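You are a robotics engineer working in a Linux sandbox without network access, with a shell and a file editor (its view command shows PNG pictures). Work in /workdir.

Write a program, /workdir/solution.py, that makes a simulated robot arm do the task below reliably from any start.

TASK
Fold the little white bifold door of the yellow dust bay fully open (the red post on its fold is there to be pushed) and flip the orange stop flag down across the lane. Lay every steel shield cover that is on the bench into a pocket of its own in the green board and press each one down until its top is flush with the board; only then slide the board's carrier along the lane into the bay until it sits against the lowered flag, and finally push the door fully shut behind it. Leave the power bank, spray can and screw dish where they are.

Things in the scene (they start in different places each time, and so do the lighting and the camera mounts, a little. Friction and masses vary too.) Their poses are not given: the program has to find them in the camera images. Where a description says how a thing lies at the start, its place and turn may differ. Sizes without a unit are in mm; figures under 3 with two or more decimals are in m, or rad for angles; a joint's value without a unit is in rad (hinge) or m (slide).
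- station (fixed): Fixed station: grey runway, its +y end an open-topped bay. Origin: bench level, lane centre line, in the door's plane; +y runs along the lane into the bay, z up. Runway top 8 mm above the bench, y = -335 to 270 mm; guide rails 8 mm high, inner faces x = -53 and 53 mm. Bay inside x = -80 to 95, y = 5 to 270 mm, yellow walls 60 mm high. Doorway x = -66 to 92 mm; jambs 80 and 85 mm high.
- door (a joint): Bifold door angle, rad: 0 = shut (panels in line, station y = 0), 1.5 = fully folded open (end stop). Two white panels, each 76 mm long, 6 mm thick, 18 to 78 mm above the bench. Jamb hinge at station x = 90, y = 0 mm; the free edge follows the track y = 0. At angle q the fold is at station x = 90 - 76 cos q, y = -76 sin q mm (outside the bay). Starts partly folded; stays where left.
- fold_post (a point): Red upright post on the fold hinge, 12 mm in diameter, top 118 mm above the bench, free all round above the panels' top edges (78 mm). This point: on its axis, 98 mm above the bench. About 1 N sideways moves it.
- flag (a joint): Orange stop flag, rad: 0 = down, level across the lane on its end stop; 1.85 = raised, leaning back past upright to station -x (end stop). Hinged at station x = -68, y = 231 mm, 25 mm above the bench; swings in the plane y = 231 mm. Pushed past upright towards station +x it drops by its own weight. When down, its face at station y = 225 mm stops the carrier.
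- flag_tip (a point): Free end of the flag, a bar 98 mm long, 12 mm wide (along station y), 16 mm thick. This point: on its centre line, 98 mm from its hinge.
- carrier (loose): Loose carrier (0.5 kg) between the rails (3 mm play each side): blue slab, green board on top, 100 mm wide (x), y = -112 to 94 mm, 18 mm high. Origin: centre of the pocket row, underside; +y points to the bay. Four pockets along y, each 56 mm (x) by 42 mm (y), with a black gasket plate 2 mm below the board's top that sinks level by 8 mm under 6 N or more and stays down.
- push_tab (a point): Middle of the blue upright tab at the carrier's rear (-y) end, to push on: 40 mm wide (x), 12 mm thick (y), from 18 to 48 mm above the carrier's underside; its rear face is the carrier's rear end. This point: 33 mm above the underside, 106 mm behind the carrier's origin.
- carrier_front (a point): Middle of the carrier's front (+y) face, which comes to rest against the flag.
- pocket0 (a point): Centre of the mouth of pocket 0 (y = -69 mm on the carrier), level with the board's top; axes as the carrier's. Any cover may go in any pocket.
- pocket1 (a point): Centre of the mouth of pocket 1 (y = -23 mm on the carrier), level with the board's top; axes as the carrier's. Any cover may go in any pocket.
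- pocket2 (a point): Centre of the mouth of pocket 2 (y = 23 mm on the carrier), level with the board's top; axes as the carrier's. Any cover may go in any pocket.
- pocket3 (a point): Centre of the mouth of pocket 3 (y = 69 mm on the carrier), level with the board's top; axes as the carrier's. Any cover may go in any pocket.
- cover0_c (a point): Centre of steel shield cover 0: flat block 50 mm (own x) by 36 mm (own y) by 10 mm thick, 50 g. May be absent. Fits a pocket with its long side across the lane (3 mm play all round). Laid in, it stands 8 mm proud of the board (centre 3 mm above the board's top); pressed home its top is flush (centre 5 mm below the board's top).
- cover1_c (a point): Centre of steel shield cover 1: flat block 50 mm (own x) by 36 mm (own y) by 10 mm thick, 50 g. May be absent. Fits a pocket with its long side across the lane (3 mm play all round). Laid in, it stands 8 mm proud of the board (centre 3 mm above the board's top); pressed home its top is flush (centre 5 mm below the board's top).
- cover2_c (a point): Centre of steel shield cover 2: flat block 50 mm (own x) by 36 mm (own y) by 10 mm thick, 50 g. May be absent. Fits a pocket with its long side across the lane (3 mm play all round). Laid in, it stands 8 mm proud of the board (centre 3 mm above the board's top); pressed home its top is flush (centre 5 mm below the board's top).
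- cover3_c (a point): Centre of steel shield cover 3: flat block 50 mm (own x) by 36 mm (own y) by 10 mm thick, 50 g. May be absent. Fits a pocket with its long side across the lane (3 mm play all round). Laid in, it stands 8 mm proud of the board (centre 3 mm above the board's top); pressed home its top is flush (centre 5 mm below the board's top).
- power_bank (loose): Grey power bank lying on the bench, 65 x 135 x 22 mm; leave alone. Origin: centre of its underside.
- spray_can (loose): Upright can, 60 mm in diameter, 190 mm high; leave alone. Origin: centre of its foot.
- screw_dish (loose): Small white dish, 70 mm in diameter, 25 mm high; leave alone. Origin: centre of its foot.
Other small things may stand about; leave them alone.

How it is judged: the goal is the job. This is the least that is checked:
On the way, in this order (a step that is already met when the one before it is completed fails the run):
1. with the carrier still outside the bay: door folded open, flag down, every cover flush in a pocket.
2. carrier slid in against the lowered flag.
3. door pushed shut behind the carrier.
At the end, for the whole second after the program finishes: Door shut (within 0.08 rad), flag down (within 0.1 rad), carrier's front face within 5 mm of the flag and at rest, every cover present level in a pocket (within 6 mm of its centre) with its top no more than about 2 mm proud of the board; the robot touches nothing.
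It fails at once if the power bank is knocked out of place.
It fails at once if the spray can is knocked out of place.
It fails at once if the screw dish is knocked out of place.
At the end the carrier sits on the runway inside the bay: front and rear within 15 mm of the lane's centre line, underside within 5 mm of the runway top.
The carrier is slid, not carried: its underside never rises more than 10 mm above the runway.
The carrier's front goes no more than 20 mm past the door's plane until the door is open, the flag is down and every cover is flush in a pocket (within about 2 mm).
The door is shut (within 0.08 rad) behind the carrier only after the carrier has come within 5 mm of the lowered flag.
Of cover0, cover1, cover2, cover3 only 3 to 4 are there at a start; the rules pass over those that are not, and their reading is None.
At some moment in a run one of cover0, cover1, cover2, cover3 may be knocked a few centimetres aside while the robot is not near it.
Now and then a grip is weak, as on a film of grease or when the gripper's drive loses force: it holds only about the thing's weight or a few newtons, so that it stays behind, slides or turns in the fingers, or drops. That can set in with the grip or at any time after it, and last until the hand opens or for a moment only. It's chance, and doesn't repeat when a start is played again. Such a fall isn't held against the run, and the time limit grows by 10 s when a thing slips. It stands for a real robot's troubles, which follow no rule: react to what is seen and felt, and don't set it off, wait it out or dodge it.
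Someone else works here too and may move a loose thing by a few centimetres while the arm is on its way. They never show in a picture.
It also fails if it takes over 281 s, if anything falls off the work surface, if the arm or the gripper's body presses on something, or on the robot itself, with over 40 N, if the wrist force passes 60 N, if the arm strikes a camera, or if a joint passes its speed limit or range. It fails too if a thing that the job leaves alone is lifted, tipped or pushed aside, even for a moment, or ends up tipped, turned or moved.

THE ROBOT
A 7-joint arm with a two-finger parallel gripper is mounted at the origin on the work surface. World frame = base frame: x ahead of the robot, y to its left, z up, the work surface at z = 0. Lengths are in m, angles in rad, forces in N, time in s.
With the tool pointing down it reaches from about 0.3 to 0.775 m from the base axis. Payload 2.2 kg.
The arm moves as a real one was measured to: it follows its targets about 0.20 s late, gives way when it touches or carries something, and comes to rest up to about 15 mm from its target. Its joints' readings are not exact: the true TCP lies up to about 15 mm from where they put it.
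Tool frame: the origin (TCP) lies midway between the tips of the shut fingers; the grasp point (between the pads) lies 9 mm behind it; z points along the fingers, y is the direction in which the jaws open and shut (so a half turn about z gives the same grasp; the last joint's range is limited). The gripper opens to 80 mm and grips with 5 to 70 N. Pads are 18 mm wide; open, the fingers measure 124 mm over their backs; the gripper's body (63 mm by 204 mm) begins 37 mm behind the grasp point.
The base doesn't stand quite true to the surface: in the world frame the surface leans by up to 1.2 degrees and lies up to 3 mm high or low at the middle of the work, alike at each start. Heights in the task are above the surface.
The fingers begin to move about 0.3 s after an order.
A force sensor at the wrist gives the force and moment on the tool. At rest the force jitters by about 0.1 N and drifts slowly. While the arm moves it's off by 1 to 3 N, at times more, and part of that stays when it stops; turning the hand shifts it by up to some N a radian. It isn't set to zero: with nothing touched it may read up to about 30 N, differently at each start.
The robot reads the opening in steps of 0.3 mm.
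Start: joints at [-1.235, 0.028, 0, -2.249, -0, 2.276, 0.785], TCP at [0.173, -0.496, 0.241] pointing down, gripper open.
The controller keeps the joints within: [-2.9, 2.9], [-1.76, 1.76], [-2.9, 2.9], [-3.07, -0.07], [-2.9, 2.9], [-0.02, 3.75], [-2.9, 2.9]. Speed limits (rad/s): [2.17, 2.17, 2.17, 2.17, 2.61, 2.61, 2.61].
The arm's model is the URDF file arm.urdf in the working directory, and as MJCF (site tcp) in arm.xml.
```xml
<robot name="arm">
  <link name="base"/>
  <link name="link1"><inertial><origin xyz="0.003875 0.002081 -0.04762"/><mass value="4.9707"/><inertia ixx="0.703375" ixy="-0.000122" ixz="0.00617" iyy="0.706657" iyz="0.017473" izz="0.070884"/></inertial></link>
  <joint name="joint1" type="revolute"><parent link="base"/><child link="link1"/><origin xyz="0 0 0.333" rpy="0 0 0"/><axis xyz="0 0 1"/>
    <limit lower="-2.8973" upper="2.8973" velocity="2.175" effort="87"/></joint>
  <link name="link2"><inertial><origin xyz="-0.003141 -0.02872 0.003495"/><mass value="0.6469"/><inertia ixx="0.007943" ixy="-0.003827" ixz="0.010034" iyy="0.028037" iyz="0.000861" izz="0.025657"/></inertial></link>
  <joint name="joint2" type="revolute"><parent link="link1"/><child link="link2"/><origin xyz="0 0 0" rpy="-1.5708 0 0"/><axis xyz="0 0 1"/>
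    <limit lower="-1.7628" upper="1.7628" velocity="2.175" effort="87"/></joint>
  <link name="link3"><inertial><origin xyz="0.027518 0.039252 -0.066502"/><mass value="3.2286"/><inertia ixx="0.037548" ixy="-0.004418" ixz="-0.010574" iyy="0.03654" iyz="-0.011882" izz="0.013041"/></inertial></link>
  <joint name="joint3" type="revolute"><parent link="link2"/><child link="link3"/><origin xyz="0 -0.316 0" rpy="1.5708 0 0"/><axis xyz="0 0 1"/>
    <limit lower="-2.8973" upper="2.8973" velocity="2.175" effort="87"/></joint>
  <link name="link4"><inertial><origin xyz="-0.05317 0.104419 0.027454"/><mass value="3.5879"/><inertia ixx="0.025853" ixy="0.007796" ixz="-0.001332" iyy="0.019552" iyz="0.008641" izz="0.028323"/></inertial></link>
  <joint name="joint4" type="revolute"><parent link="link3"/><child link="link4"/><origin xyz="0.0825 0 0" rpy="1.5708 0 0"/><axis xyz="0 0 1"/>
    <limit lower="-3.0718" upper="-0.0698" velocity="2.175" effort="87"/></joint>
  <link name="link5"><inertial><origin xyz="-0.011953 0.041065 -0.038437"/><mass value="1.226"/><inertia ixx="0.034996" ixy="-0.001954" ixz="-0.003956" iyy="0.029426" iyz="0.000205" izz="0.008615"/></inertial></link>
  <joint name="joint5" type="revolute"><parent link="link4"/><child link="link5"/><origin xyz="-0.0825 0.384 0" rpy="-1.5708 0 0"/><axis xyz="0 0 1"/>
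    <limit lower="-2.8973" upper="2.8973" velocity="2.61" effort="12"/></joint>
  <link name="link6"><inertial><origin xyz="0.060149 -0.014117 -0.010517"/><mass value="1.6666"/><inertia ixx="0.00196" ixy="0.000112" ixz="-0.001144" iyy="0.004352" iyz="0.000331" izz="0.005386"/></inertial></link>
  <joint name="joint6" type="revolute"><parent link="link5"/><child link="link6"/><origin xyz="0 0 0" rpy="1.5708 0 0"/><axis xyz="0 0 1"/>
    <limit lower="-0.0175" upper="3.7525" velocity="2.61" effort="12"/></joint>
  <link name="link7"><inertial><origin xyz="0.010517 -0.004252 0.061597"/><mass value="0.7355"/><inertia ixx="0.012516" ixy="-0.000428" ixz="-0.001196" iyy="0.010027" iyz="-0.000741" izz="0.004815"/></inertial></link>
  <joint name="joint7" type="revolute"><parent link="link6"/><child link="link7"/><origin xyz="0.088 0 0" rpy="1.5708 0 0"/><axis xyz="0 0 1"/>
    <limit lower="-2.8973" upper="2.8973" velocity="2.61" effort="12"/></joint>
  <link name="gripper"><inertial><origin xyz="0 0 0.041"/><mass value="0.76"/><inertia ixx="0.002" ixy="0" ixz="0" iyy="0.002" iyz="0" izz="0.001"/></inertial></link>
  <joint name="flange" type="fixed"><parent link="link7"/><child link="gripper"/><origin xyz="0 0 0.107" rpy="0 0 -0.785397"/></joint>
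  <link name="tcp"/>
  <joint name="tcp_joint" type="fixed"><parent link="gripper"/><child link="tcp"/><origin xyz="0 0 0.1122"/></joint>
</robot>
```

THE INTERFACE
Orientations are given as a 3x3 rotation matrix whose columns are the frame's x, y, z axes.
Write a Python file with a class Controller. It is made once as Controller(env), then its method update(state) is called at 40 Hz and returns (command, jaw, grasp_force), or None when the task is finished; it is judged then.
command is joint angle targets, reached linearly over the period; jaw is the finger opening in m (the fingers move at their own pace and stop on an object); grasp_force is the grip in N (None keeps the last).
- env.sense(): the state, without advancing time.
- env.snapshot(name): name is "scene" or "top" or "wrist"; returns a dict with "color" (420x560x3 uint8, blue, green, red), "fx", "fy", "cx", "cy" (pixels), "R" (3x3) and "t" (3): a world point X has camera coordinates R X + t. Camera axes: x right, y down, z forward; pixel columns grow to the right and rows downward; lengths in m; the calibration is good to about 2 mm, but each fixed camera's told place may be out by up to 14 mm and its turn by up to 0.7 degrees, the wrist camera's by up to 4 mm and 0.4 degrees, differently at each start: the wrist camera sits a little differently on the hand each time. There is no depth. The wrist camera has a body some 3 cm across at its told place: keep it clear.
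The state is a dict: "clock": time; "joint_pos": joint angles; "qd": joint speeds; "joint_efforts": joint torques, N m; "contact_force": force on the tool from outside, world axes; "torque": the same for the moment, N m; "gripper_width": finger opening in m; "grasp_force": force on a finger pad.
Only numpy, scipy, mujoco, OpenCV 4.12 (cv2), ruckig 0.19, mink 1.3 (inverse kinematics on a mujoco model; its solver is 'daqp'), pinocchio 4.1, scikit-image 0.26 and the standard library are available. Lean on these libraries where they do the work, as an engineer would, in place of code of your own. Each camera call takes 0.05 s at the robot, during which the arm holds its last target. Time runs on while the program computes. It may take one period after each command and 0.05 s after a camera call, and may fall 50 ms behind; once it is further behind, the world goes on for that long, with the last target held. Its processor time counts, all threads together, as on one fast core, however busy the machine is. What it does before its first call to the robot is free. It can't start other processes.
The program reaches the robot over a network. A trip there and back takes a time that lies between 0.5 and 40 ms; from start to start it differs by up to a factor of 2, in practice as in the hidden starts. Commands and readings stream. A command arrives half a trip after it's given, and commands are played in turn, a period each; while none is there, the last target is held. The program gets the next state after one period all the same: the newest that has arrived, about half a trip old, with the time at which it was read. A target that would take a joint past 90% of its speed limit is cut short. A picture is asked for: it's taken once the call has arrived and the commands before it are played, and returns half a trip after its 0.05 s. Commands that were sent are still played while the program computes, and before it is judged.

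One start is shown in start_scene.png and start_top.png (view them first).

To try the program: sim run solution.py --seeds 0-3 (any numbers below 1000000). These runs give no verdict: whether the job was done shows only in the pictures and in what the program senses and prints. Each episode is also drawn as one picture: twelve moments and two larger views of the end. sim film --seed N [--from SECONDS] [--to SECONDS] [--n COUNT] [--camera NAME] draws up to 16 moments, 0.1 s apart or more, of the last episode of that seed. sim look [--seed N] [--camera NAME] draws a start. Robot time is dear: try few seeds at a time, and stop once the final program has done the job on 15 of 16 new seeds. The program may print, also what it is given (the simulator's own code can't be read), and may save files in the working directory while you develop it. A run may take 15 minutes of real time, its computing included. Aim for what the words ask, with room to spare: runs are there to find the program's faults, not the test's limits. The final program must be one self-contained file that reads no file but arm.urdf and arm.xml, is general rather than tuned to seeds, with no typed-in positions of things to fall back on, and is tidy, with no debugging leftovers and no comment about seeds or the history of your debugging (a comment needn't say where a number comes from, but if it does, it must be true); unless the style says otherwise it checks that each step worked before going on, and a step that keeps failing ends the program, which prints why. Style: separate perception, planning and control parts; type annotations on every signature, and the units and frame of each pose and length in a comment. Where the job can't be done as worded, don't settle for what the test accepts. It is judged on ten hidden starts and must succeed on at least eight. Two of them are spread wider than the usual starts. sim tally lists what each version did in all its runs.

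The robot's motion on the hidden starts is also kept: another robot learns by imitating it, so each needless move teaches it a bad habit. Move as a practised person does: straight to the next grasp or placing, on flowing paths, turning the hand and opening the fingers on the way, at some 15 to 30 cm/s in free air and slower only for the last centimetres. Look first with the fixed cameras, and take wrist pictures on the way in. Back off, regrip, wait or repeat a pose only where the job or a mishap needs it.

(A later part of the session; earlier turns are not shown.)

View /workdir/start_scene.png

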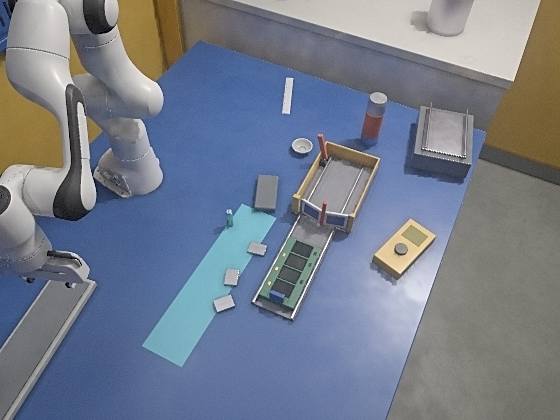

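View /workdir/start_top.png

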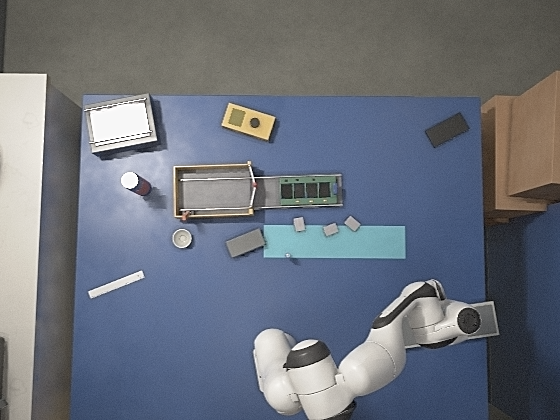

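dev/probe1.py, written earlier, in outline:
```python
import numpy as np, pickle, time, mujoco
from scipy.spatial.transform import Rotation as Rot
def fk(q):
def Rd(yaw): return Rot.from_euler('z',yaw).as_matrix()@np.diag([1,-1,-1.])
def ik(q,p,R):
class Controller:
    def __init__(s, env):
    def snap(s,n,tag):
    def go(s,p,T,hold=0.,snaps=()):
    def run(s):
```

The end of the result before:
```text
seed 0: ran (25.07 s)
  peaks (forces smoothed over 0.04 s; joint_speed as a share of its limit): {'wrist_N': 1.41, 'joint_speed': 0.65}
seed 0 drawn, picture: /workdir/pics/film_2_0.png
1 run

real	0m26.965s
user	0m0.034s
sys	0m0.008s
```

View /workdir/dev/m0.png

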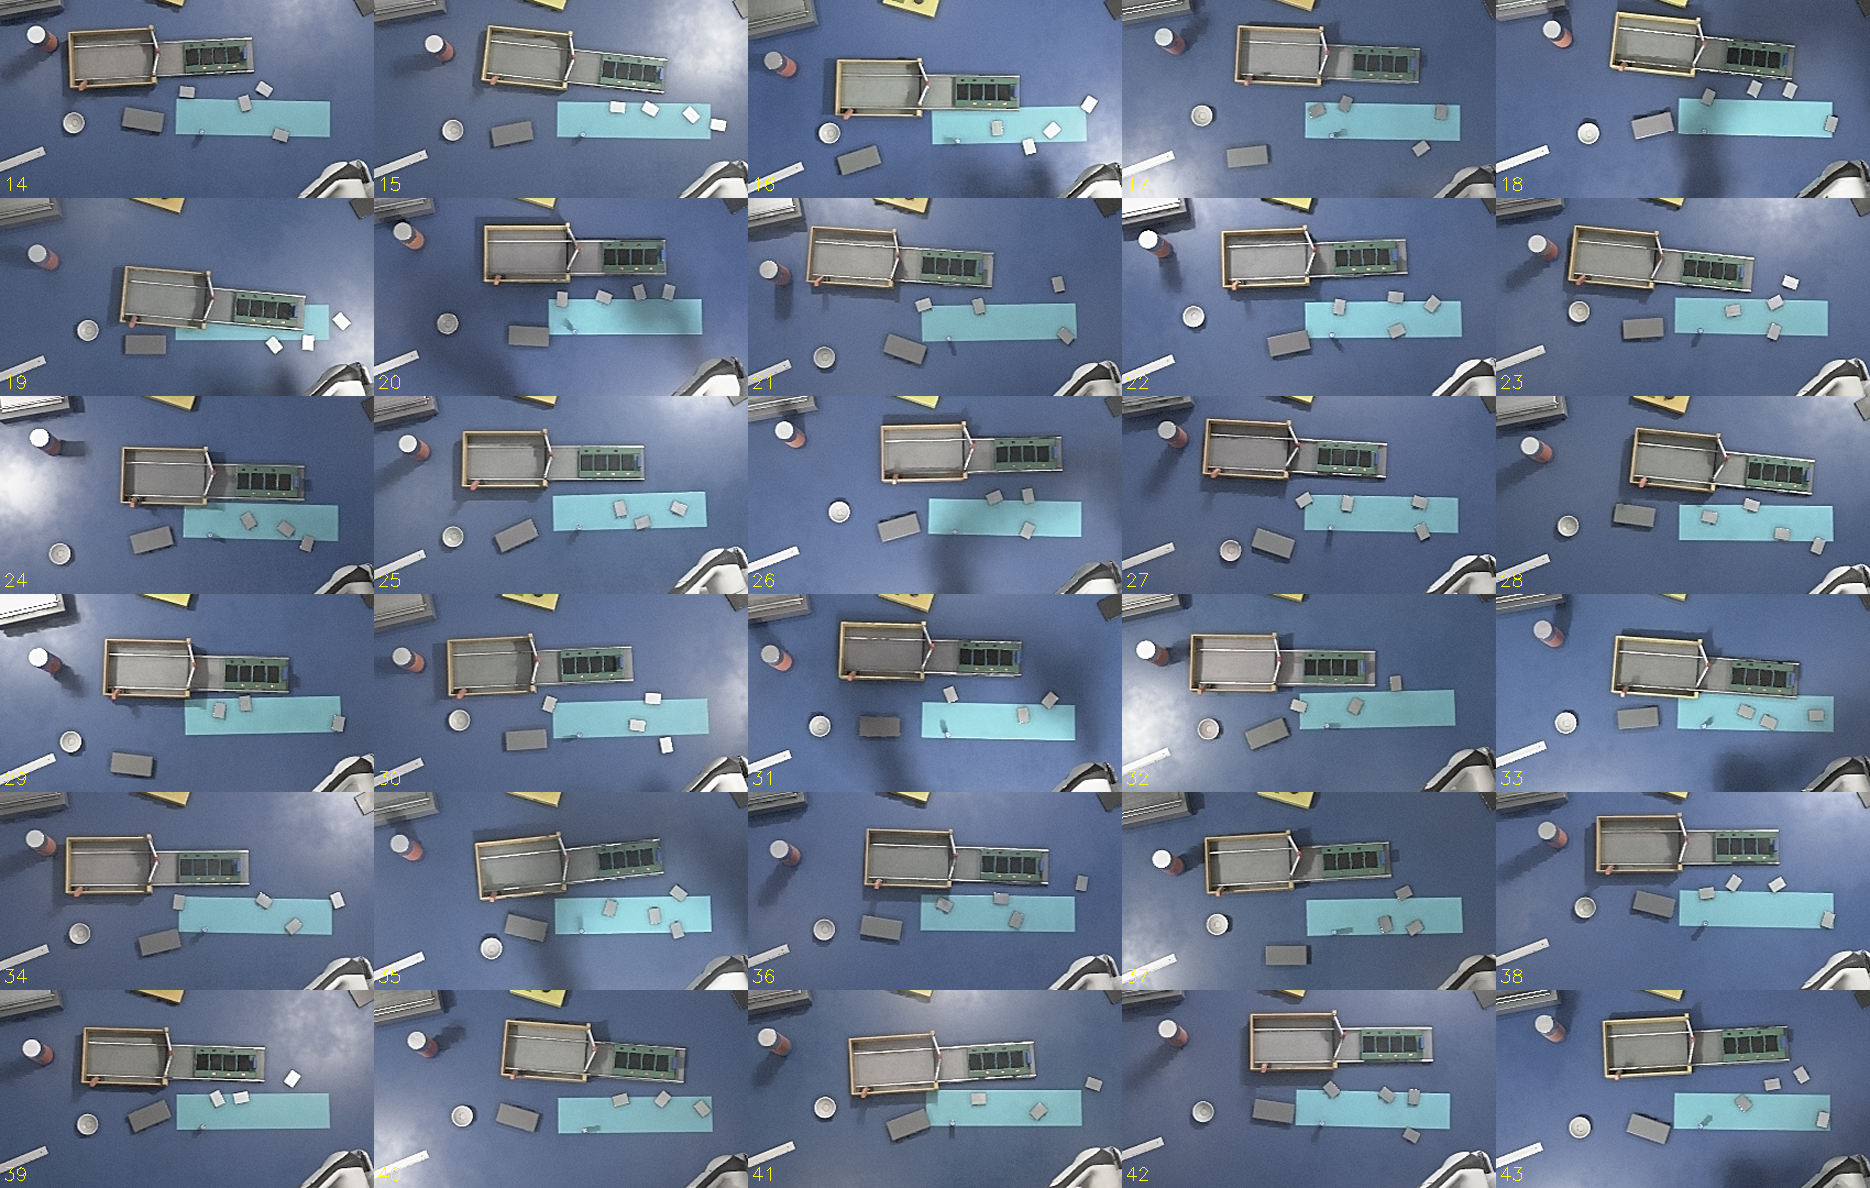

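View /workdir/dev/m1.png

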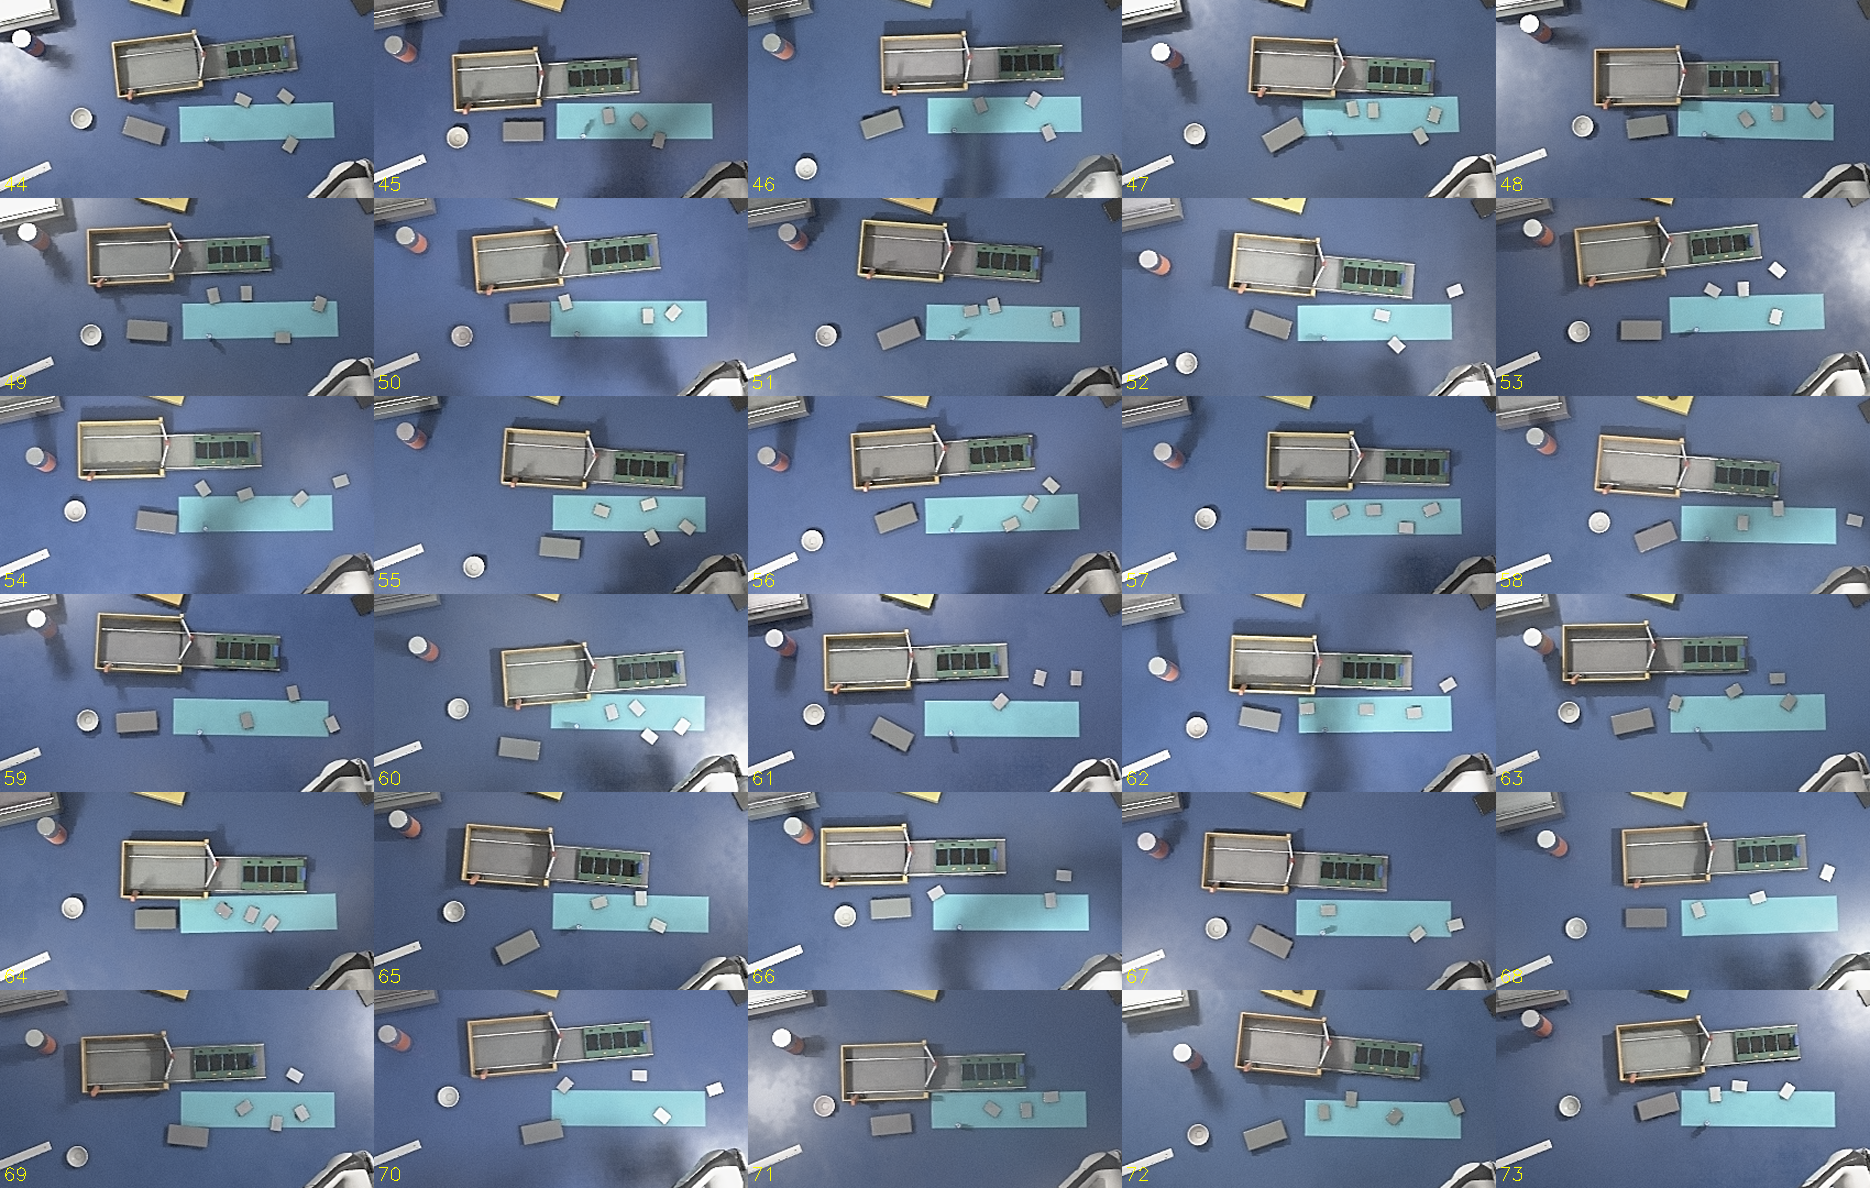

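```bash
cd /workdir; cat > dev/a1.py <<'E'
import pickle,glob,numpy as np,cv2,sys
sys.path.insert(0,'dev')
from probe1 import fk
from scipy.spatial.transform import Rotation as Rot
np.set_printoptions(precision=4,suppress=True,linewidth=180)
log,pics=pickle.load(open(sorted(glob.glob('dev/p1_*'))[-1],'rb'))
W=[]
for tag,n,c,st,st2 in pics:
    if n=='wrist':
        W.append(c['color'])
        for s in (st,st2):
            p,R,_=fk(s['joint_pos']); print(tag,round(s['clock'],3),p,R.T@(-c['R'].T@c['t']-p),Rot.from_matrix(R.T@c['R'].T).as_rotvec(),s['gripper_width'])
W=W[1:]
cv2.imwrite('dev/m.png',np.vstack([np.hstack(W[i:i+3]) for i in range(0,12,3)]))
for i in range(0,len(log),8):
    st,q,j=log[i]; print(round(st['clock'],3),fk(q)[0],(fk(st['joint_pos'])[0]-fk(q)[0])*1000,(st['joint_pos']-q)*1000//1,st['contact_force'].round(1),j,round(st['gripper_width'],4))
E
python dev/a1.py; python -c "import matplotlib"
```

View /workdir/dev/m.png

```text
start 0.0 [ 0.1729 -0.4954  0.2408] [ 0.0794  0.0183 -0.0922] [-0.2926 -0.2929  1.5504] 0.08043399999999999
start 0.158 [ 0.1729 -0.4954  0.2408] [ 0.0794  0.0183 -0.0922] [-0.2926 -0.2929  1.5504] 0.08043399999999999
moving 1.133 [ 0.2635 -0.4101  0.2288] [ 0.0794  0.0183 -0.0922] [-0.2926 -0.2929  1.5504] 0.08012699999999999
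moving 1.183 [ 0.2761 -0.3968  0.2282] [ 0.0898  0.0329 -0.0928] [-0.2932 -0.2928  1.5372] 0.08012699999999999
rest 3.208 [ 0.4424 -0.1982  0.2188] [ 0.0794  0.0183 -0.0922] [-0.2926 -0.2929  1.5504] 0.08012699999999999
rest 3.258 [ 0.4424 -0.1982  0.2188] [ 0.0794  0.0183 -0.0922] [-0.2926 -0.2929  1.5504] 0.08012699999999999
rest 5.458 [ 0.5433 -0.1486  0.1192] [ 0.0794  0.0183 -0.0922] [-0.2926 -0.2929  1.5504] 0.065084
rest 5.508 [ 0.5433 -0.1486  0.1192] [ 0.0794  0.0183 -0.0922] [-0.2926 -0.2929  1.5504] 0.065084
rest 7.508 [ 0.543  -0.1486  0.0703] [ 0.0794  0.0183 -0.0922] [-0.2926 -0.2929  1.5504] 0.050040999999999995
rest 7.558 [ 0.543  -0.1486  0.0703] [ 0.0794  0.0183 -0.0922] [-0.2926 -0.2929  1.5504] 0.050040999999999995
rest 10.058 [ 0.4524 -0.1995  0.0442] [ 0.0794  0.0183 -0.0922] [-0.2926 -0.2929  1.5504] 0.035919
rest 10.108 [ 0.4524 -0.1995  0.0442] [ 0.0794  0.0183 -0.0923] [-0.2926 -0.2929  1.5504] 0.035919
rest 11.608 [ 0.453  -0.2017  0.0537] [ 0.0794  0.0183 -0.0922] [-0.2926 -0.2929  1.5504] 0.019955
rest 11.667 [ 0.453  -0.2017  0.0537] [ 0.0794  0.0183 -0.0923] [-0.2926 -0.2929  1.5504] 0.019955
rest 13.167 [ 0.4533 -0.201   0.0537] [ 0.0794  0.0183 -0.0922] [-0.2926 -0.2929  1.5503] 0.000307
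rest 13.217 [ 0.4533 -0.201   0.0537] [ 0.0794  0.0183 -0.0922] [-0.2926 -0.2929  1.5504] 0.000307
rest 15.717 [ 0.4986 -0.1025  0.194 ] [ 0.0794  0.0183 -0.0922] [-0.2926 -0.2929  1.5504] 0.000307
rest 15.767 [ 0.4986 -0.1024  0.194 ] [ 0.0795  0.0183 -0.0922] [-0.2926 -0.2929  1.5504] 0.000307
rest 17.967 [0.5123 0.0473 0.1796] [ 0.0794  0.0183 -0.0922] [-0.2926 -0.2929  1.5504] 0.000307
rest 18.017 [0.5123 0.0473 0.1796] [ 0.0794  0.0183 -0.0922] [-0.2926 -0.2929  1.5504] 0.000307
rest 20.517 [0.4456 0.2455 0.1704] [ 0.0794  0.0183 -0.0922] [-0.2926 -0.2929  1.5503] 0.000307
rest 20.567 [0.4456 0.2455 0.1704] [ 0.0794  0.0183 -0.0922] [-0.2926 -0.2929  1.5503] 0.000307
moving 21.542 [0.4837 0.1413 0.1656] [ 0.0794  0.0183 -0.0923] [-0.2926 -0.2929  1.5504] 0.063549
moving 21.592 [0.4881 0.1252 0.1656] [ 0.0638  0.0143 -0.0924] [-0.287  -0.302   1.5999] 0.068461
rest 23.617 [ 0.5457 -0.0992  0.1684] [ 0.0794  0.0183 -0.0923] [-0.2926 -0.2929  1.5504] 0.08012699999999999
rest 23.675 [ 0.5457 -0.0992  0.1685] [ 0.0794  0.0183 -0.0922] [-0.2926 -0.2929  1.5504] 0.08012699999999999
0.0 [ 0.1729 -0.4954  0.2408] [-0.0053 -0.0057  0.0004] [-1.  0.  0.  0.  0. -2. -1.] [  3.5   6.8 -11.4] 0.08 0.0804
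0.358 [ 0.1762 -0.4919  0.2406] [-3.3114 -3.5196  0.2372] [ -6.   6.  -4.   8.   0.  -4. -13.] [  3.6   6.4 -11.3] 0.08 0.0804
0.558 [ 0.1918 -0.4754  0.2394] [-17.3701 -18.2435   0.0871] [-31.  31. -13.  41.  -1. -14. -68.] [  2.5   6.7 -11.4] 0.08 0.0801
0.758 [ 0.2228 -0.4423  0.2371] [-33.4827 -38.9398  -2.5287] [ -70.   72.  -22.   85.   -3.  -30. -138.] [  1.7   5.5 -10.9] 0.08 0.0801
0.958 [ 0.2669 -0.3952  0.2338] [-43.9784 -55.369   -2.9086] [-110.   89.  -26.  105.   -9.  -44. -198.] [  2.3   5.7 -11.5] 0.08 0.0801
1.208 [ 0.318  -0.3408  0.2299] [-35.4461 -49.0739  -2.0136] [-111.   60.  -12.   71.  -15.  -40. -184.] [  4.3   7.4 -11.7] 0.08 0.0801
1.408 [ 0.368  -0.2875  0.2262] [-44.6378 -54.8044  -0.1083] [-146.   23.   -3.   33.  -16.  -37. -225.] [  3.2   7.2 -11.8] 0.08 0.0801
1.608 [ 0.4093 -0.2434  0.2231] [-42.6669 -48.7409   1.0562] [-150.  -13.   15.   -6.  -10.  -30. -206.] [  4.    7.7 -11.1] 0.08 0.0801
1.808 [ 0.4365 -0.2144  0.221 ] [-32.0557 -26.7904   2.5729] [-118.  -41.   39.  -37.   -4.  -19. -140.] [  4.    7.9 -11.9] 0.08 0.0801
2.008 [ 0.4484 -0.2017  0.2201] [-19.9197  -6.1851   1.4673] [-81. -40.  53. -40.  -2. -13. -69.] [  4.5   7.3 -11.3] 0.08 0.0801
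2.208 [ 0.45 -0.2   0.22] [-9.9043  3.3958 -0.1018] [-45. -23.  42. -25.  -1. -12. -25.] [  3.4   7.2 -11.3] 0.08 0.0801
2.408 [ 0.45 -0.2   0.22] [-7.5268  3.1338 -1.1972] [-20. -14.  19. -17.  -1. -12. -15.] [  4.    6.7 -11.8] 0.08 0.0801
2.608 [ 0.45 -0.2   0.22] [-7.7063  1.7342 -1.2542] [-18. -13.  14. -16.  -1. -12. -15.] [  4.    6.6 -11.6] 0.08 0.0801
2.808 [ 0.45 -0.2   0.22] [-7.6471  1.7215 -1.2009] [-18. -13.  14. -16.  -1. -12. -15.] [  4.    6.8 -11.4] 0.08 0.0801
3.008 [ 0.45 -0.2   0.22] [-7.5981  1.8302 -1.2008] [-18. -13.  14. -16.  -1. -12. -15.] [  4.    6.7 -11.3] 0.08 0.0801
3.208 [ 0.45 -0.2   0.22] [-7.604   1.8301 -1.1918] [-20. -13.  16. -16.  -1. -12. -15.] [  3.9   6.8 -11.7] 0.065 0.0801
3.458 [ 0.4549 -0.1976  0.2151] [-12.4676  -0.595    3.6431] [-33. -31.  21. -23.   0. -23. -24.] [  3.8   6.8 -11.3] 0.065 0.0801
3.658 [ 0.4742 -0.1879  0.1958] [-28.0242  -7.7607  20.0962] [-48. -93.  11. -53.   2. -52. -50.] [  3.2   6.2 -11.2] 0.065 0.0737
3.858 [ 0.5039 -0.173   0.1661] [-42.1281 -12.8507  35.3779] [ -60. -155.    7.  -97.    6.  -65.  -69.] [  3.5   6.4 -11. ] 0.065 0.0651
4.058 [ 0.532 -0.159  0.138] [-43.5091 -11.4837  36.5202] [ -57. -163.    9. -119.    9.  -50.  -65.] [  3.9   6.5 -10.5] 0.065 0.0651
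4.258 [ 0.5475 -0.1512  0.1225] [-30.9023  -3.9956  22.0762] [ -40. -109.   15.  -94.    7.  -26.  -42.] [  4.5   6.3 -11.4] 0.065 0.0651
4.458 [ 0.55 -0.15  0.12] [-14.6967   3.4463   3.7833] [-23. -38.  19. -43.   5. -11. -20.] [  4.7   7.3 -12.2] 0.065 0.0651
4.658 [ 0.55 -0.15  0.12] [-8.2811  3.2073 -1.9498] [-16. -11.  15. -19.   5. -10. -17.] [  4.    6.6 -11.6] 0.065 0.0651
4.858 [ 0.55 -0.15  0.12] [-6.8544  1.4859 -0.9205] [-16. -10.  13. -15.   5. -10. -17.] [  3.8   6.6 -11.6] 0.065 0.0651
5.058 [ 0.55 -0.15  0.12] [-6.6811  1.3738 -0.762 ] [-16. -10.  13. -15.   5. -10. -17.] [  3.8   6.8 -11.7] 0.065 0.0651
5.258 [ 0.55 -0.15  0.12] [-6.6862  1.378  -0.766 ] [-16. -10.  13. -15.   5. -10. -17.] [  3.8   6.7 -11.5] 0.065 0.0651
5.458 [ 0.55 -0.15  0.12] [-6.68    1.3736 -0.7571] [-16. -10.  13. -15.   4. -10. -16.] [  3.7   6.5 -11.6] 0.05 0.0651
5.708 [ 0.55   -0.15    0.1161] [-6.6877  1.3475  3.1842] [-20. -18.  16. -14.   2. -18. -15.] [  3.8   6.7 -11.4] 0.05 0.0651
5.908 [ 0.55   -0.15    0.1019] [-6.9811  1.2757 15.5117] [-19. -44.  16. -15.   1. -45. -14.] [  3.9   6.7 -11. ] 0.05 0.0589
6.108 [ 0.55   -0.15    0.0838] [-6.9714  1.3381 22.436 ] [-18. -60.  15. -18.   1. -58. -14.] [  4.    6.8 -10.8] 0.05 0.05
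6.308 [ 0.55  -0.15   0.072] [-7.9551  1.62   15.2779] [-18. -47.  14. -21.   1. -43. -14.] [  3.3   6.4 -11.6] 0.05 0.05
6.508 [ 0.55 -0.15  0.07] [-9.0254  1.876   2.83  ] [-17. -21.  14. -21.   0. -20. -14.] [  3.1   6.5 -11.9] 0.05 0.05
6.708 [ 0.55 -0.15  0.07] [-8.2321  1.6356 -0.523 ] [-17. -12.  14. -17.   0. -15. -14.] [  3.8   6.9 -11.6] 0.05 0.05
6.908 [ 0.55 -0.15  0.07] [-7.1548  1.3767  0.218 ] [-17. -12.  14. -14.   0. -15. -14.] [  3.6   7.  -11.4] 0.05 0.05
7.108 [ 0.55 -0.15  0.07] [-7.0339  1.3625  0.3129] [-17. -12.  14. -14.   0. -15. -14.] [  3.6   7.  -11.5] 0.05 0.05
7.308 [ 0.55 -0.15  0.07] [-7.0375  1.3631  0.3112] [-17. -12.  14. -14.   0. -15. -14.] [  3.9   6.8 -11.5] 0.05 0.05
7.508 [ 0.55 -0.15  0.07] [-7.03    1.3694  0.3098] [-17. -12.  14. -14.   0. -15. -14.] [  3.6   7.  -11.5] 0.036 0.05
7.758 [ 0.5473 -0.1513  0.0695] [-4.3743  2.6901  0.8413] [ -9.  -8.  10.  -6.   4. -20.  16.] [  3.8   7.  -11.5] 0.036 0.05
7.958 [ 0.5358 -0.1571  0.0672] [7.1076 8.3937 3.1223] [ 22.   6.  -6.  29.  18. -40. 132.] [  3.8   6.9 -11.4] 0.036 0.0439
8.158 [ 0.5153 -0.1673  0.0631] [22.2949 14.2498  3.7553] [ 66.  29. -28.  75.  33. -63. 250.] [  3.8   7.1 -11.1] 0.036 0.0362
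8.358 [ 0.4907 -0.1797  0.0581] [29.5113 12.9972 -1.3154] [ 82.  52. -38. 100.  34. -68. 317.] [  3.5   5.8 -11.4] 0.036 0.0359
8.558 [ 0.4686 -0.1907  0.0537] [27.7863  8.9788 -4.8102] [ 69.  58. -29.  98.  26. -62. 304.] [  3.3   6.3 -11.5] 0.036 0.0359
8.758 [ 0.4546 -0.1977  0.0509] [18.9888  3.9913 -5.7925] [ 37.  48. -14.  73.  13. -49. 219.] [  3.8   7.  -11.3] 0.036 0.0359
8.958 [ 0.4501 -0.1999  0.05  ] [ 8.1219  0.0526 -6.5231] [  2.  34.   3.  44.  -4. -32. 107.] [  2.4   5.9 -11.4] 0.036 0.0359
9.158 [ 0.45 -0.2   0.05] [ 3.0446  0.2861 -6.4705] [ -9.  26.  10.  27. -10. -23.  42.] [  2.9   6.9 -11.3] 0.036 0.0359
9.358 [ 0.45 -0.2   0.05] [ 2.4079  0.5237 -5.8612] [ -9.  22.  10.  23. -10. -22.  27.] [  2.8   6.9 -11.4] 0.036 0.0359
9.558 [ 0.45 -0.2   0.05] [ 2.403   0.5323 -5.7436] [ -9.  22.  10.  23. -10. -22.  24.] [  3.    6.9 -11.4] 0.036 0.0359
9.758 [ 0.45 -0.2   0.05] [ 2.3898  0.5379 -5.7533] [ -9.  22.  10.  23. -10. -21.  24.] [  2.7   6.5 -11.3] 0.036 0.0359
9.958 [ 0.45 -0.2   0.05] [ 2.3804  0.5405 -5.7592] [ -9.  22.  10.  23. -10. -21.  24.] [  2.9   6.5 -11.3] 0.036 0.0359
10.208 [ 0.45  -0.2    0.051] [ 2.3855  0.5223 -6.7846] [-20.  25.  19.  24. -20. -19.  31.] [  2.8   6.7 -11.5] 0.02 0.0359
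10.408 [ 0.45   -0.2     0.0576] [  2.125   -0.7903 -12.7463] [-30.  42.  25.  27. -33.  -5.  36.] [  2.4   6.8 -11.5] 0.02 0.0359
10.608 [ 0.45 -0.2   0.06] [  3.2609  -2.1213 -10.5127] [-28.  37.  22.  25. -36.   1.  36.] [  2.8   6.3 -11.5] 0.02 0.0218
10.808 [ 0.45 -0.2   0.06] [ 3.8595 -1.9168 -6.4873] [-19.  26.  15.  20. -30.   1.  32.] [  2.6   6.6 -11.1] 0.02 0.02
11.008 [ 0.45 -0.2   0.06] [ 3.3415 -1.5754 -6.1168] [-17.  24.  14.  18. -30.   1.  32.] [  2.7   6.8 -11.6] 0.02 0.02
11.208 [ 0.45 -0.2   0.06] [ 3.0424 -1.675  -6.2476] [-17.  24.  14.  18. -30.   1.  32.] [  2.6   6.8 -11.6] 0.02 0.02
11.408 [ 0.45 -0.2   0.06] [ 3.0264 -1.6915 -6.2555] [-17.  24.  14.  18. -30.   1.  32.] [  2.7   6.5 -11.5] 0.02 0.02
11.608 [ 0.45 -0.2   0.06] [ 3.0287 -1.6958 -6.2503] [-18.  24.  14.  18. -30.   1.  32.] [  2.5   6.6 -11.6] 0.0 0.02
11.867 [ 0.4508 -0.2     0.06  ] [ 2.1914 -1.7399 -6.2596] [-24.  22.  19.  15. -34.   2.  34.] [  2.4   6.5 -11.4] 0.0 0.02
12.067 [ 0.4519 -0.2     0.06  ] [ 1.1289 -1.5432 -6.2817] [-23.  21.  18.  12. -33.   3.  33.] [  2.9   6.4 -11.5] 0.0 0.0138
12.267 [ 0.452 -0.2    0.06 ] [ 1.3284 -0.9661 -6.2936] [-19.  20.  15.  11. -30.   3.  32.] [  2.6   6.4 -11.6] 0.0 0.0006
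12.467 [ 0.452 -0.2    0.06 ] [ 1.3815 -0.841  -6.2967] [-17.  20.  14.  11. -30.   3.  32.] [  2.6   7.  -11.3] 0.0 0.0003
12.667 [ 0.452 -0.2    0.06 ] [ 1.3219 -0.9699 -6.2983] [-17.  20.  14.  11. -30.   3.  32.] [  2.5   6.6 -11.4] 0.0 0.0003
12.867 [ 0.452 -0.2    0.06 ] [ 1.3123 -0.9888 -6.3004] [-17.  20.  14.  11. -30.   3.  32.] [  2.6   6.7 -11.4] 0.0 0.0003
13.067 [ 0.452 -0.2    0.06 ] [ 1.3114 -0.9897 -6.2993] [-17.  20.  14.  11. -30.   3.  32.] [  2.9   6.9 -11.4] 0.0 0.0003
13.317 [ 0.4522 -0.1995  0.0607] [ 1.0656 -1.4995 -7.0174] [-21.  22.  16.  12. -31.   5.  26.] [  2.9   6.6 -11.5] 0 0.0003
13.517 [ 0.4554 -0.1928  0.07  ] [ -1.7729  -7.9807 -15.8603] [-44.  46.  23.  14. -35.  27. -54.] [  2.4   7.1 -11.4] 0 0.0003
13.717 [ 0.4633 -0.1765  0.0929] [ -6.0259 -20.6466 -32.4499] [ -76.   89.   29.   17.  -27.   72. -208.] [  2.2   6.6 -12.2] 0 0.0003
13.917 [ 0.4745 -0.1531  0.1256] [ -8.7081 -28.3994 -45.3313] [ -82.  115.   21.    8.  -17.  106. -322.] [  2.1   5.7 -12.2] 0 0.0003
14.117 [ 0.4861 -0.1289  0.1595] [ -8.8276 -27.2889 -46.5907] [ -65.  104.    7.  -12.  -11.  116. -349.] [  3.5   6.7 -11.2] 0 0.0003
14.317 [ 0.495  -0.1104  0.1855] [ -6.8326 -21.1313 -36.1644] [ -39.   70.   -5.  -24.   -8.   96. -285.] [  3.3   7.1 -10.7] 0 0.0003
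14.517 [ 0.4994 -0.1013  0.1981] [ -3.7221 -11.5074 -20.1532] [ -20.   33.   -4.  -21.   -8.   59. -162.] [  4.    7.7 -10.6] 0 0.0003
14.717 [ 0.5 -0.1  0.2] [-1.1889 -3.6108 -7.8182] [ -8.  11.   0. -12.  -8.  28. -53.] [  3.9   6.7 -10.8] 0 0.0003
14.917 [ 0.5 -0.1  0.2] [-1.1865 -2.4941 -5.9248] [ -5.   7.   0. -10.  -8.  21. -20.] [  4.    6.6 -11.5] 0 0.0003
15.117 [ 0.5 -0.1  0.2] [-1.3431 -2.4652 -5.9915] [ -5.   7.   0. -10.  -8.  20. -14.] [  3.8   6.6 -11.5] 0 0.0003
15.317 [ 0.5 -0.1  0.2] [-1.3599 -2.4558 -6.0042] [ -5.   7.   0. -10.  -8.  20. -13.] [  3.9   6.5 -11.4] 0 0.0003
15.517 [ 0.5 -0.1  0.2] [-1.3546 -2.4545 -5.992 ] [ -5.   7.   0. -10.  -8.  20. -13.] [  3.7   6.4 -11.4] 0 0.0003
15.717 [ 0.5 -0.1  0.2] [-1.3563 -2.4705 -5.9944] [ -6.   7.   1. -10.  -8.  20. -13.] [  3.9   6.7 -11.5] 0 0.0003
15.967 [ 0.501  -0.0927  0.199 ] [-2.3316 -9.775  -5.0174] [-16.   6.  -4.  -8.  -8.  17. -28.] [  3.9   6.7 -11.5] 0 0.0003
16.167 [ 0.5048 -0.0637  0.1952] [ -5.1926 -33.697   -1.1638] [-50.   1. -17.  -3.  -6.   7. -74.] [  3.7   5.5 -11.4] 0 0.0003
16.367 [ 0.5108 -0.0191  0.1892] [ -6.6106 -50.8563   4.5903] [ -84.  -16.  -16.   -7.   -4.   -6. -110.] [  4.    5.  -11.3] 0 0.0003
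16.567 [0.5164 0.023  0.1836] [ -8.9697 -46.1286   6.4195] [ -89.  -34.   -1.  -24.   -2.  -15. -104.] [  3.8   7.  -11.2] 0 0.0003
16.767 [0.5195 0.0463 0.1805] [-11.716  -25.131    3.7624] [-63. -36.  15. -34.  -3. -16. -63.] [  3.4   7.2 -11.4] 0 0.0003
16.967 [0.52 0.05 0.18] [-10.0738  -3.4545   0.7626] [-33. -22.  28. -24.  -5. -14. -20.] [  3.6   7.3 -11.5] 0 0.0003
17.167 [0.52 0.05 0.18] [-8.4792 -0.0238 -0.5469] [-17. -15.  18. -17.  -5. -14. -11.] [  3.8   6.9 -11.2] 0 0.0003
17.367 [0.52 0.05 0.18] [-7.7728 -2.4855 -0.4926] [-17. -14.  13. -16.  -5. -14. -11.] [  3.8   6.5 -11.5] 0 0.0003
17.567 [0.52 0.05 0.18] [-7.6913 -2.6537 -0.4367] [-17. -14.  12. -16.  -5. -14. -11.] [  3.8   6.6 -11.8] 0 0.0003
17.767 [0.52 0.05 0.18] [-7.6832 -2.6597 -0.4304] [-17. -14.  12. -16.  -5. -14. -11.] [  3.7   6.5 -11.5] 0 0.0003
17.967 [0.52 0.05 0.18] [-7.6877 -2.6705 -0.4394] [-18. -14.  14. -16.  -5. -14. -11.] [  3.7   6.4 -11.6] 0 0.0003
18.217 [0.5181 0.0553 0.1797] [-5.8332 -7.9093 -0.1711] [-32. -11.  17. -11.  -6. -16. -11.] [  3.8   6.3 -11.4] 0 0.0003
18.417 [0.5101 0.0783 0.1786] [  1.7551 -26.0701   0.979 ] [-56.   0.   5.   7.  -5. -23. -15.] [  3.6   6.1 -11.2] 0 0.0003
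18.617 [0.4957 0.1193 0.1765] [ 12.9893 -46.0337   2.5781] [-82.  11. -11.  28.  -2. -34. -25.] [  3.8   6.5 -11.1] 0 0.0003
18.817 [0.4785 0.1686 0.1741] [ 19.1248 -53.8389   1.466 ] [-102.   13.  -11.   28.    0.  -36.  -29.] [  3.8   7.9 -11.3] 0 0.0003
19.017 [0.463  0.2128 0.1719] [ 17.0387 -46.4602   0.5539] [-101.    2.    3.   11.    1.  -30.  -23.] [  3.7   6.4 -12. ] 0 0.0003
19.217 [0.4532 0.2408 0.1705] [  8.8502 -29.48     1.5935] [-78.  -9.  17.  -3.   0. -26. -14.] [  2.9   7.6 -10.6] 0 0.0003
19.417 [0.4501 0.2498 0.17  ] [ -1.4558 -10.189    1.6375] [-51. -13.  33.  -8.  -3. -23.  -6.] [  3.1   7.6 -11.4] 0 0.0003
19.617 [0.45 0.25 0.17] [-5.6487 -2.3198  0.693 ] [-24. -11.  24.  -8.  -5. -20.  -5.] [  3.5   7.3 -11.3] 0 0.0003
19.817 [0.45 0.25 0.17] [-4.7835 -3.8475  0.4059] [-18. -10.  15.  -8.  -5. -20.  -5.] [  3.4   6.6 -11.2] 0 0.0003
20.017 [0.45 0.25 0.17] [-4.3811 -4.572   0.4006] [-18. -10.  13.  -8.  -5. -20.  -5.] [  3.5   7.  -11.4] 0 0.0003
20.217 [0.45 0.25 0.17] [-4.4169 -4.4911  0.4068] [-18. -10.  13.  -8.  -5. -20.  -5.] [  3.4   6.9 -11.2] 0 0.0003
20.417 [0.45 0.25 0.17] [-4.4315 -4.4698  0.403 ] [-18. -10.  14.  -8.  -5. -20.  -5.] [  3.4   6.9 -11.2] 0 0.0003
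20.667 [0.4502 0.2492 0.17  ] [-4.6605 -3.6933  0.3983] [-24. -10.  21.  -7.  -6. -20.   1.] [  3.5   7.1 -11.4] 0.08 0.0003
20.867 [0.4533 0.2384 0.17  ] [-7.3723  6.4374  0.3918] [ -8.  -4.  26.   1.  -8. -22.  61.] [  3.3   7.1 -11.4] 0.08 0.0003
21.067 [0.4617 0.209  0.17  ] [-12.0175  28.8352   0.3666] [ 37.  10.  24.  20. -10. -27. 180.] [  3.4   7.3 -11.2] 0.08 0.0163
21.267 [0.4755 0.1608 0.17  ] [-15.3752  51.9752  -1.3074] [ 89.  22.  18.  32. -13. -30. 298.] [  3.6   8.1 -11.1] 0.08 0.0362
21.467 [0.493  0.0995 0.17  ] [-16.1679  64.4798  -4.0365] [121.  19.  12.  20. -15. -24. 381.] [  3.1   6.8 -11.4] 0.08 0.0562
21.717 [0.5116 0.0344 0.17  ] [-14.9534  52.7131  -4.2463] [111.  -5.  -3. -15. -18. -12. 354.] [  3.2   6.1 -11.1] 0.08 0.0786
21.917 [ 0.5284 -0.0244  0.17  ] [-22.5892  58.8818  -2.2654] [128. -45. -12. -66. -19.   6. 368.] [  2.5   7.7 -10.2] 0.08 0.0801
22.117 [ 0.5409 -0.0682  0.17  ] [-21.1896  43.797    1.9819] [105. -67. -24. -89. -17.  23. 287.] [  3.1   5.8 -11.2] 0.08 0.0801
22.317 [ 0.5479 -0.0927  0.17  ] [-15.9079  20.9759   1.6422] [ 69. -55. -33. -78. -14.  33. 173.] [  2.8   6.4 -10.9] 0.08 0.0801
22.517 [ 0.55   -0.0998  0.17  ] [-9.8625  4.1872 -0.3463] [ 34. -30. -28. -48. -11.  29.  75.] [  2.4   6.5 -11.1] 0.08 0.0801
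22.717 [ 0.55 -0.1   0.17] [-5.6989 -1.3354 -1.5078] [ 16. -15. -19. -29. -11.  23.  30.] [  2.4   6.  -11.3] 0.08 0.0801
22.917 [ 0.55 -0.1   0.17] [-4.4582  0.3035 -1.6474] [ 14. -12. -14. -25. -11.  22.  25.] [  2.3   6.5 -11.2] 0.08 0.0801
23.117 [ 0.55 -0.1   0.17] [-4.2931  0.8392 -1.544 ] [ 14. -12. -13. -25. -11.  21.  24.] [  2.4   6.2 -11.3] 0.08 0.0801
23.317 [ 0.55 -0.1   0.17] [-4.3021  0.8456 -1.5535] [ 14. -12. -13. -25. -11.  21.  24.] [  2.3   6.3 -11.2] 0.08 0.0801
23.517 [ 0.55 -0.1   0.17] [-4.2969  0.8417 -1.5444] [ 14. -12. -13. -25. -11.  21.  24.] [  2.1   6.4 -11.3] 0.08 0.0801
Traceback (most recent call last):
  File "<string>", line 1, in <module>
    import matplotlib
ModuleNotFoundError: No module named 'matplotlib'
```

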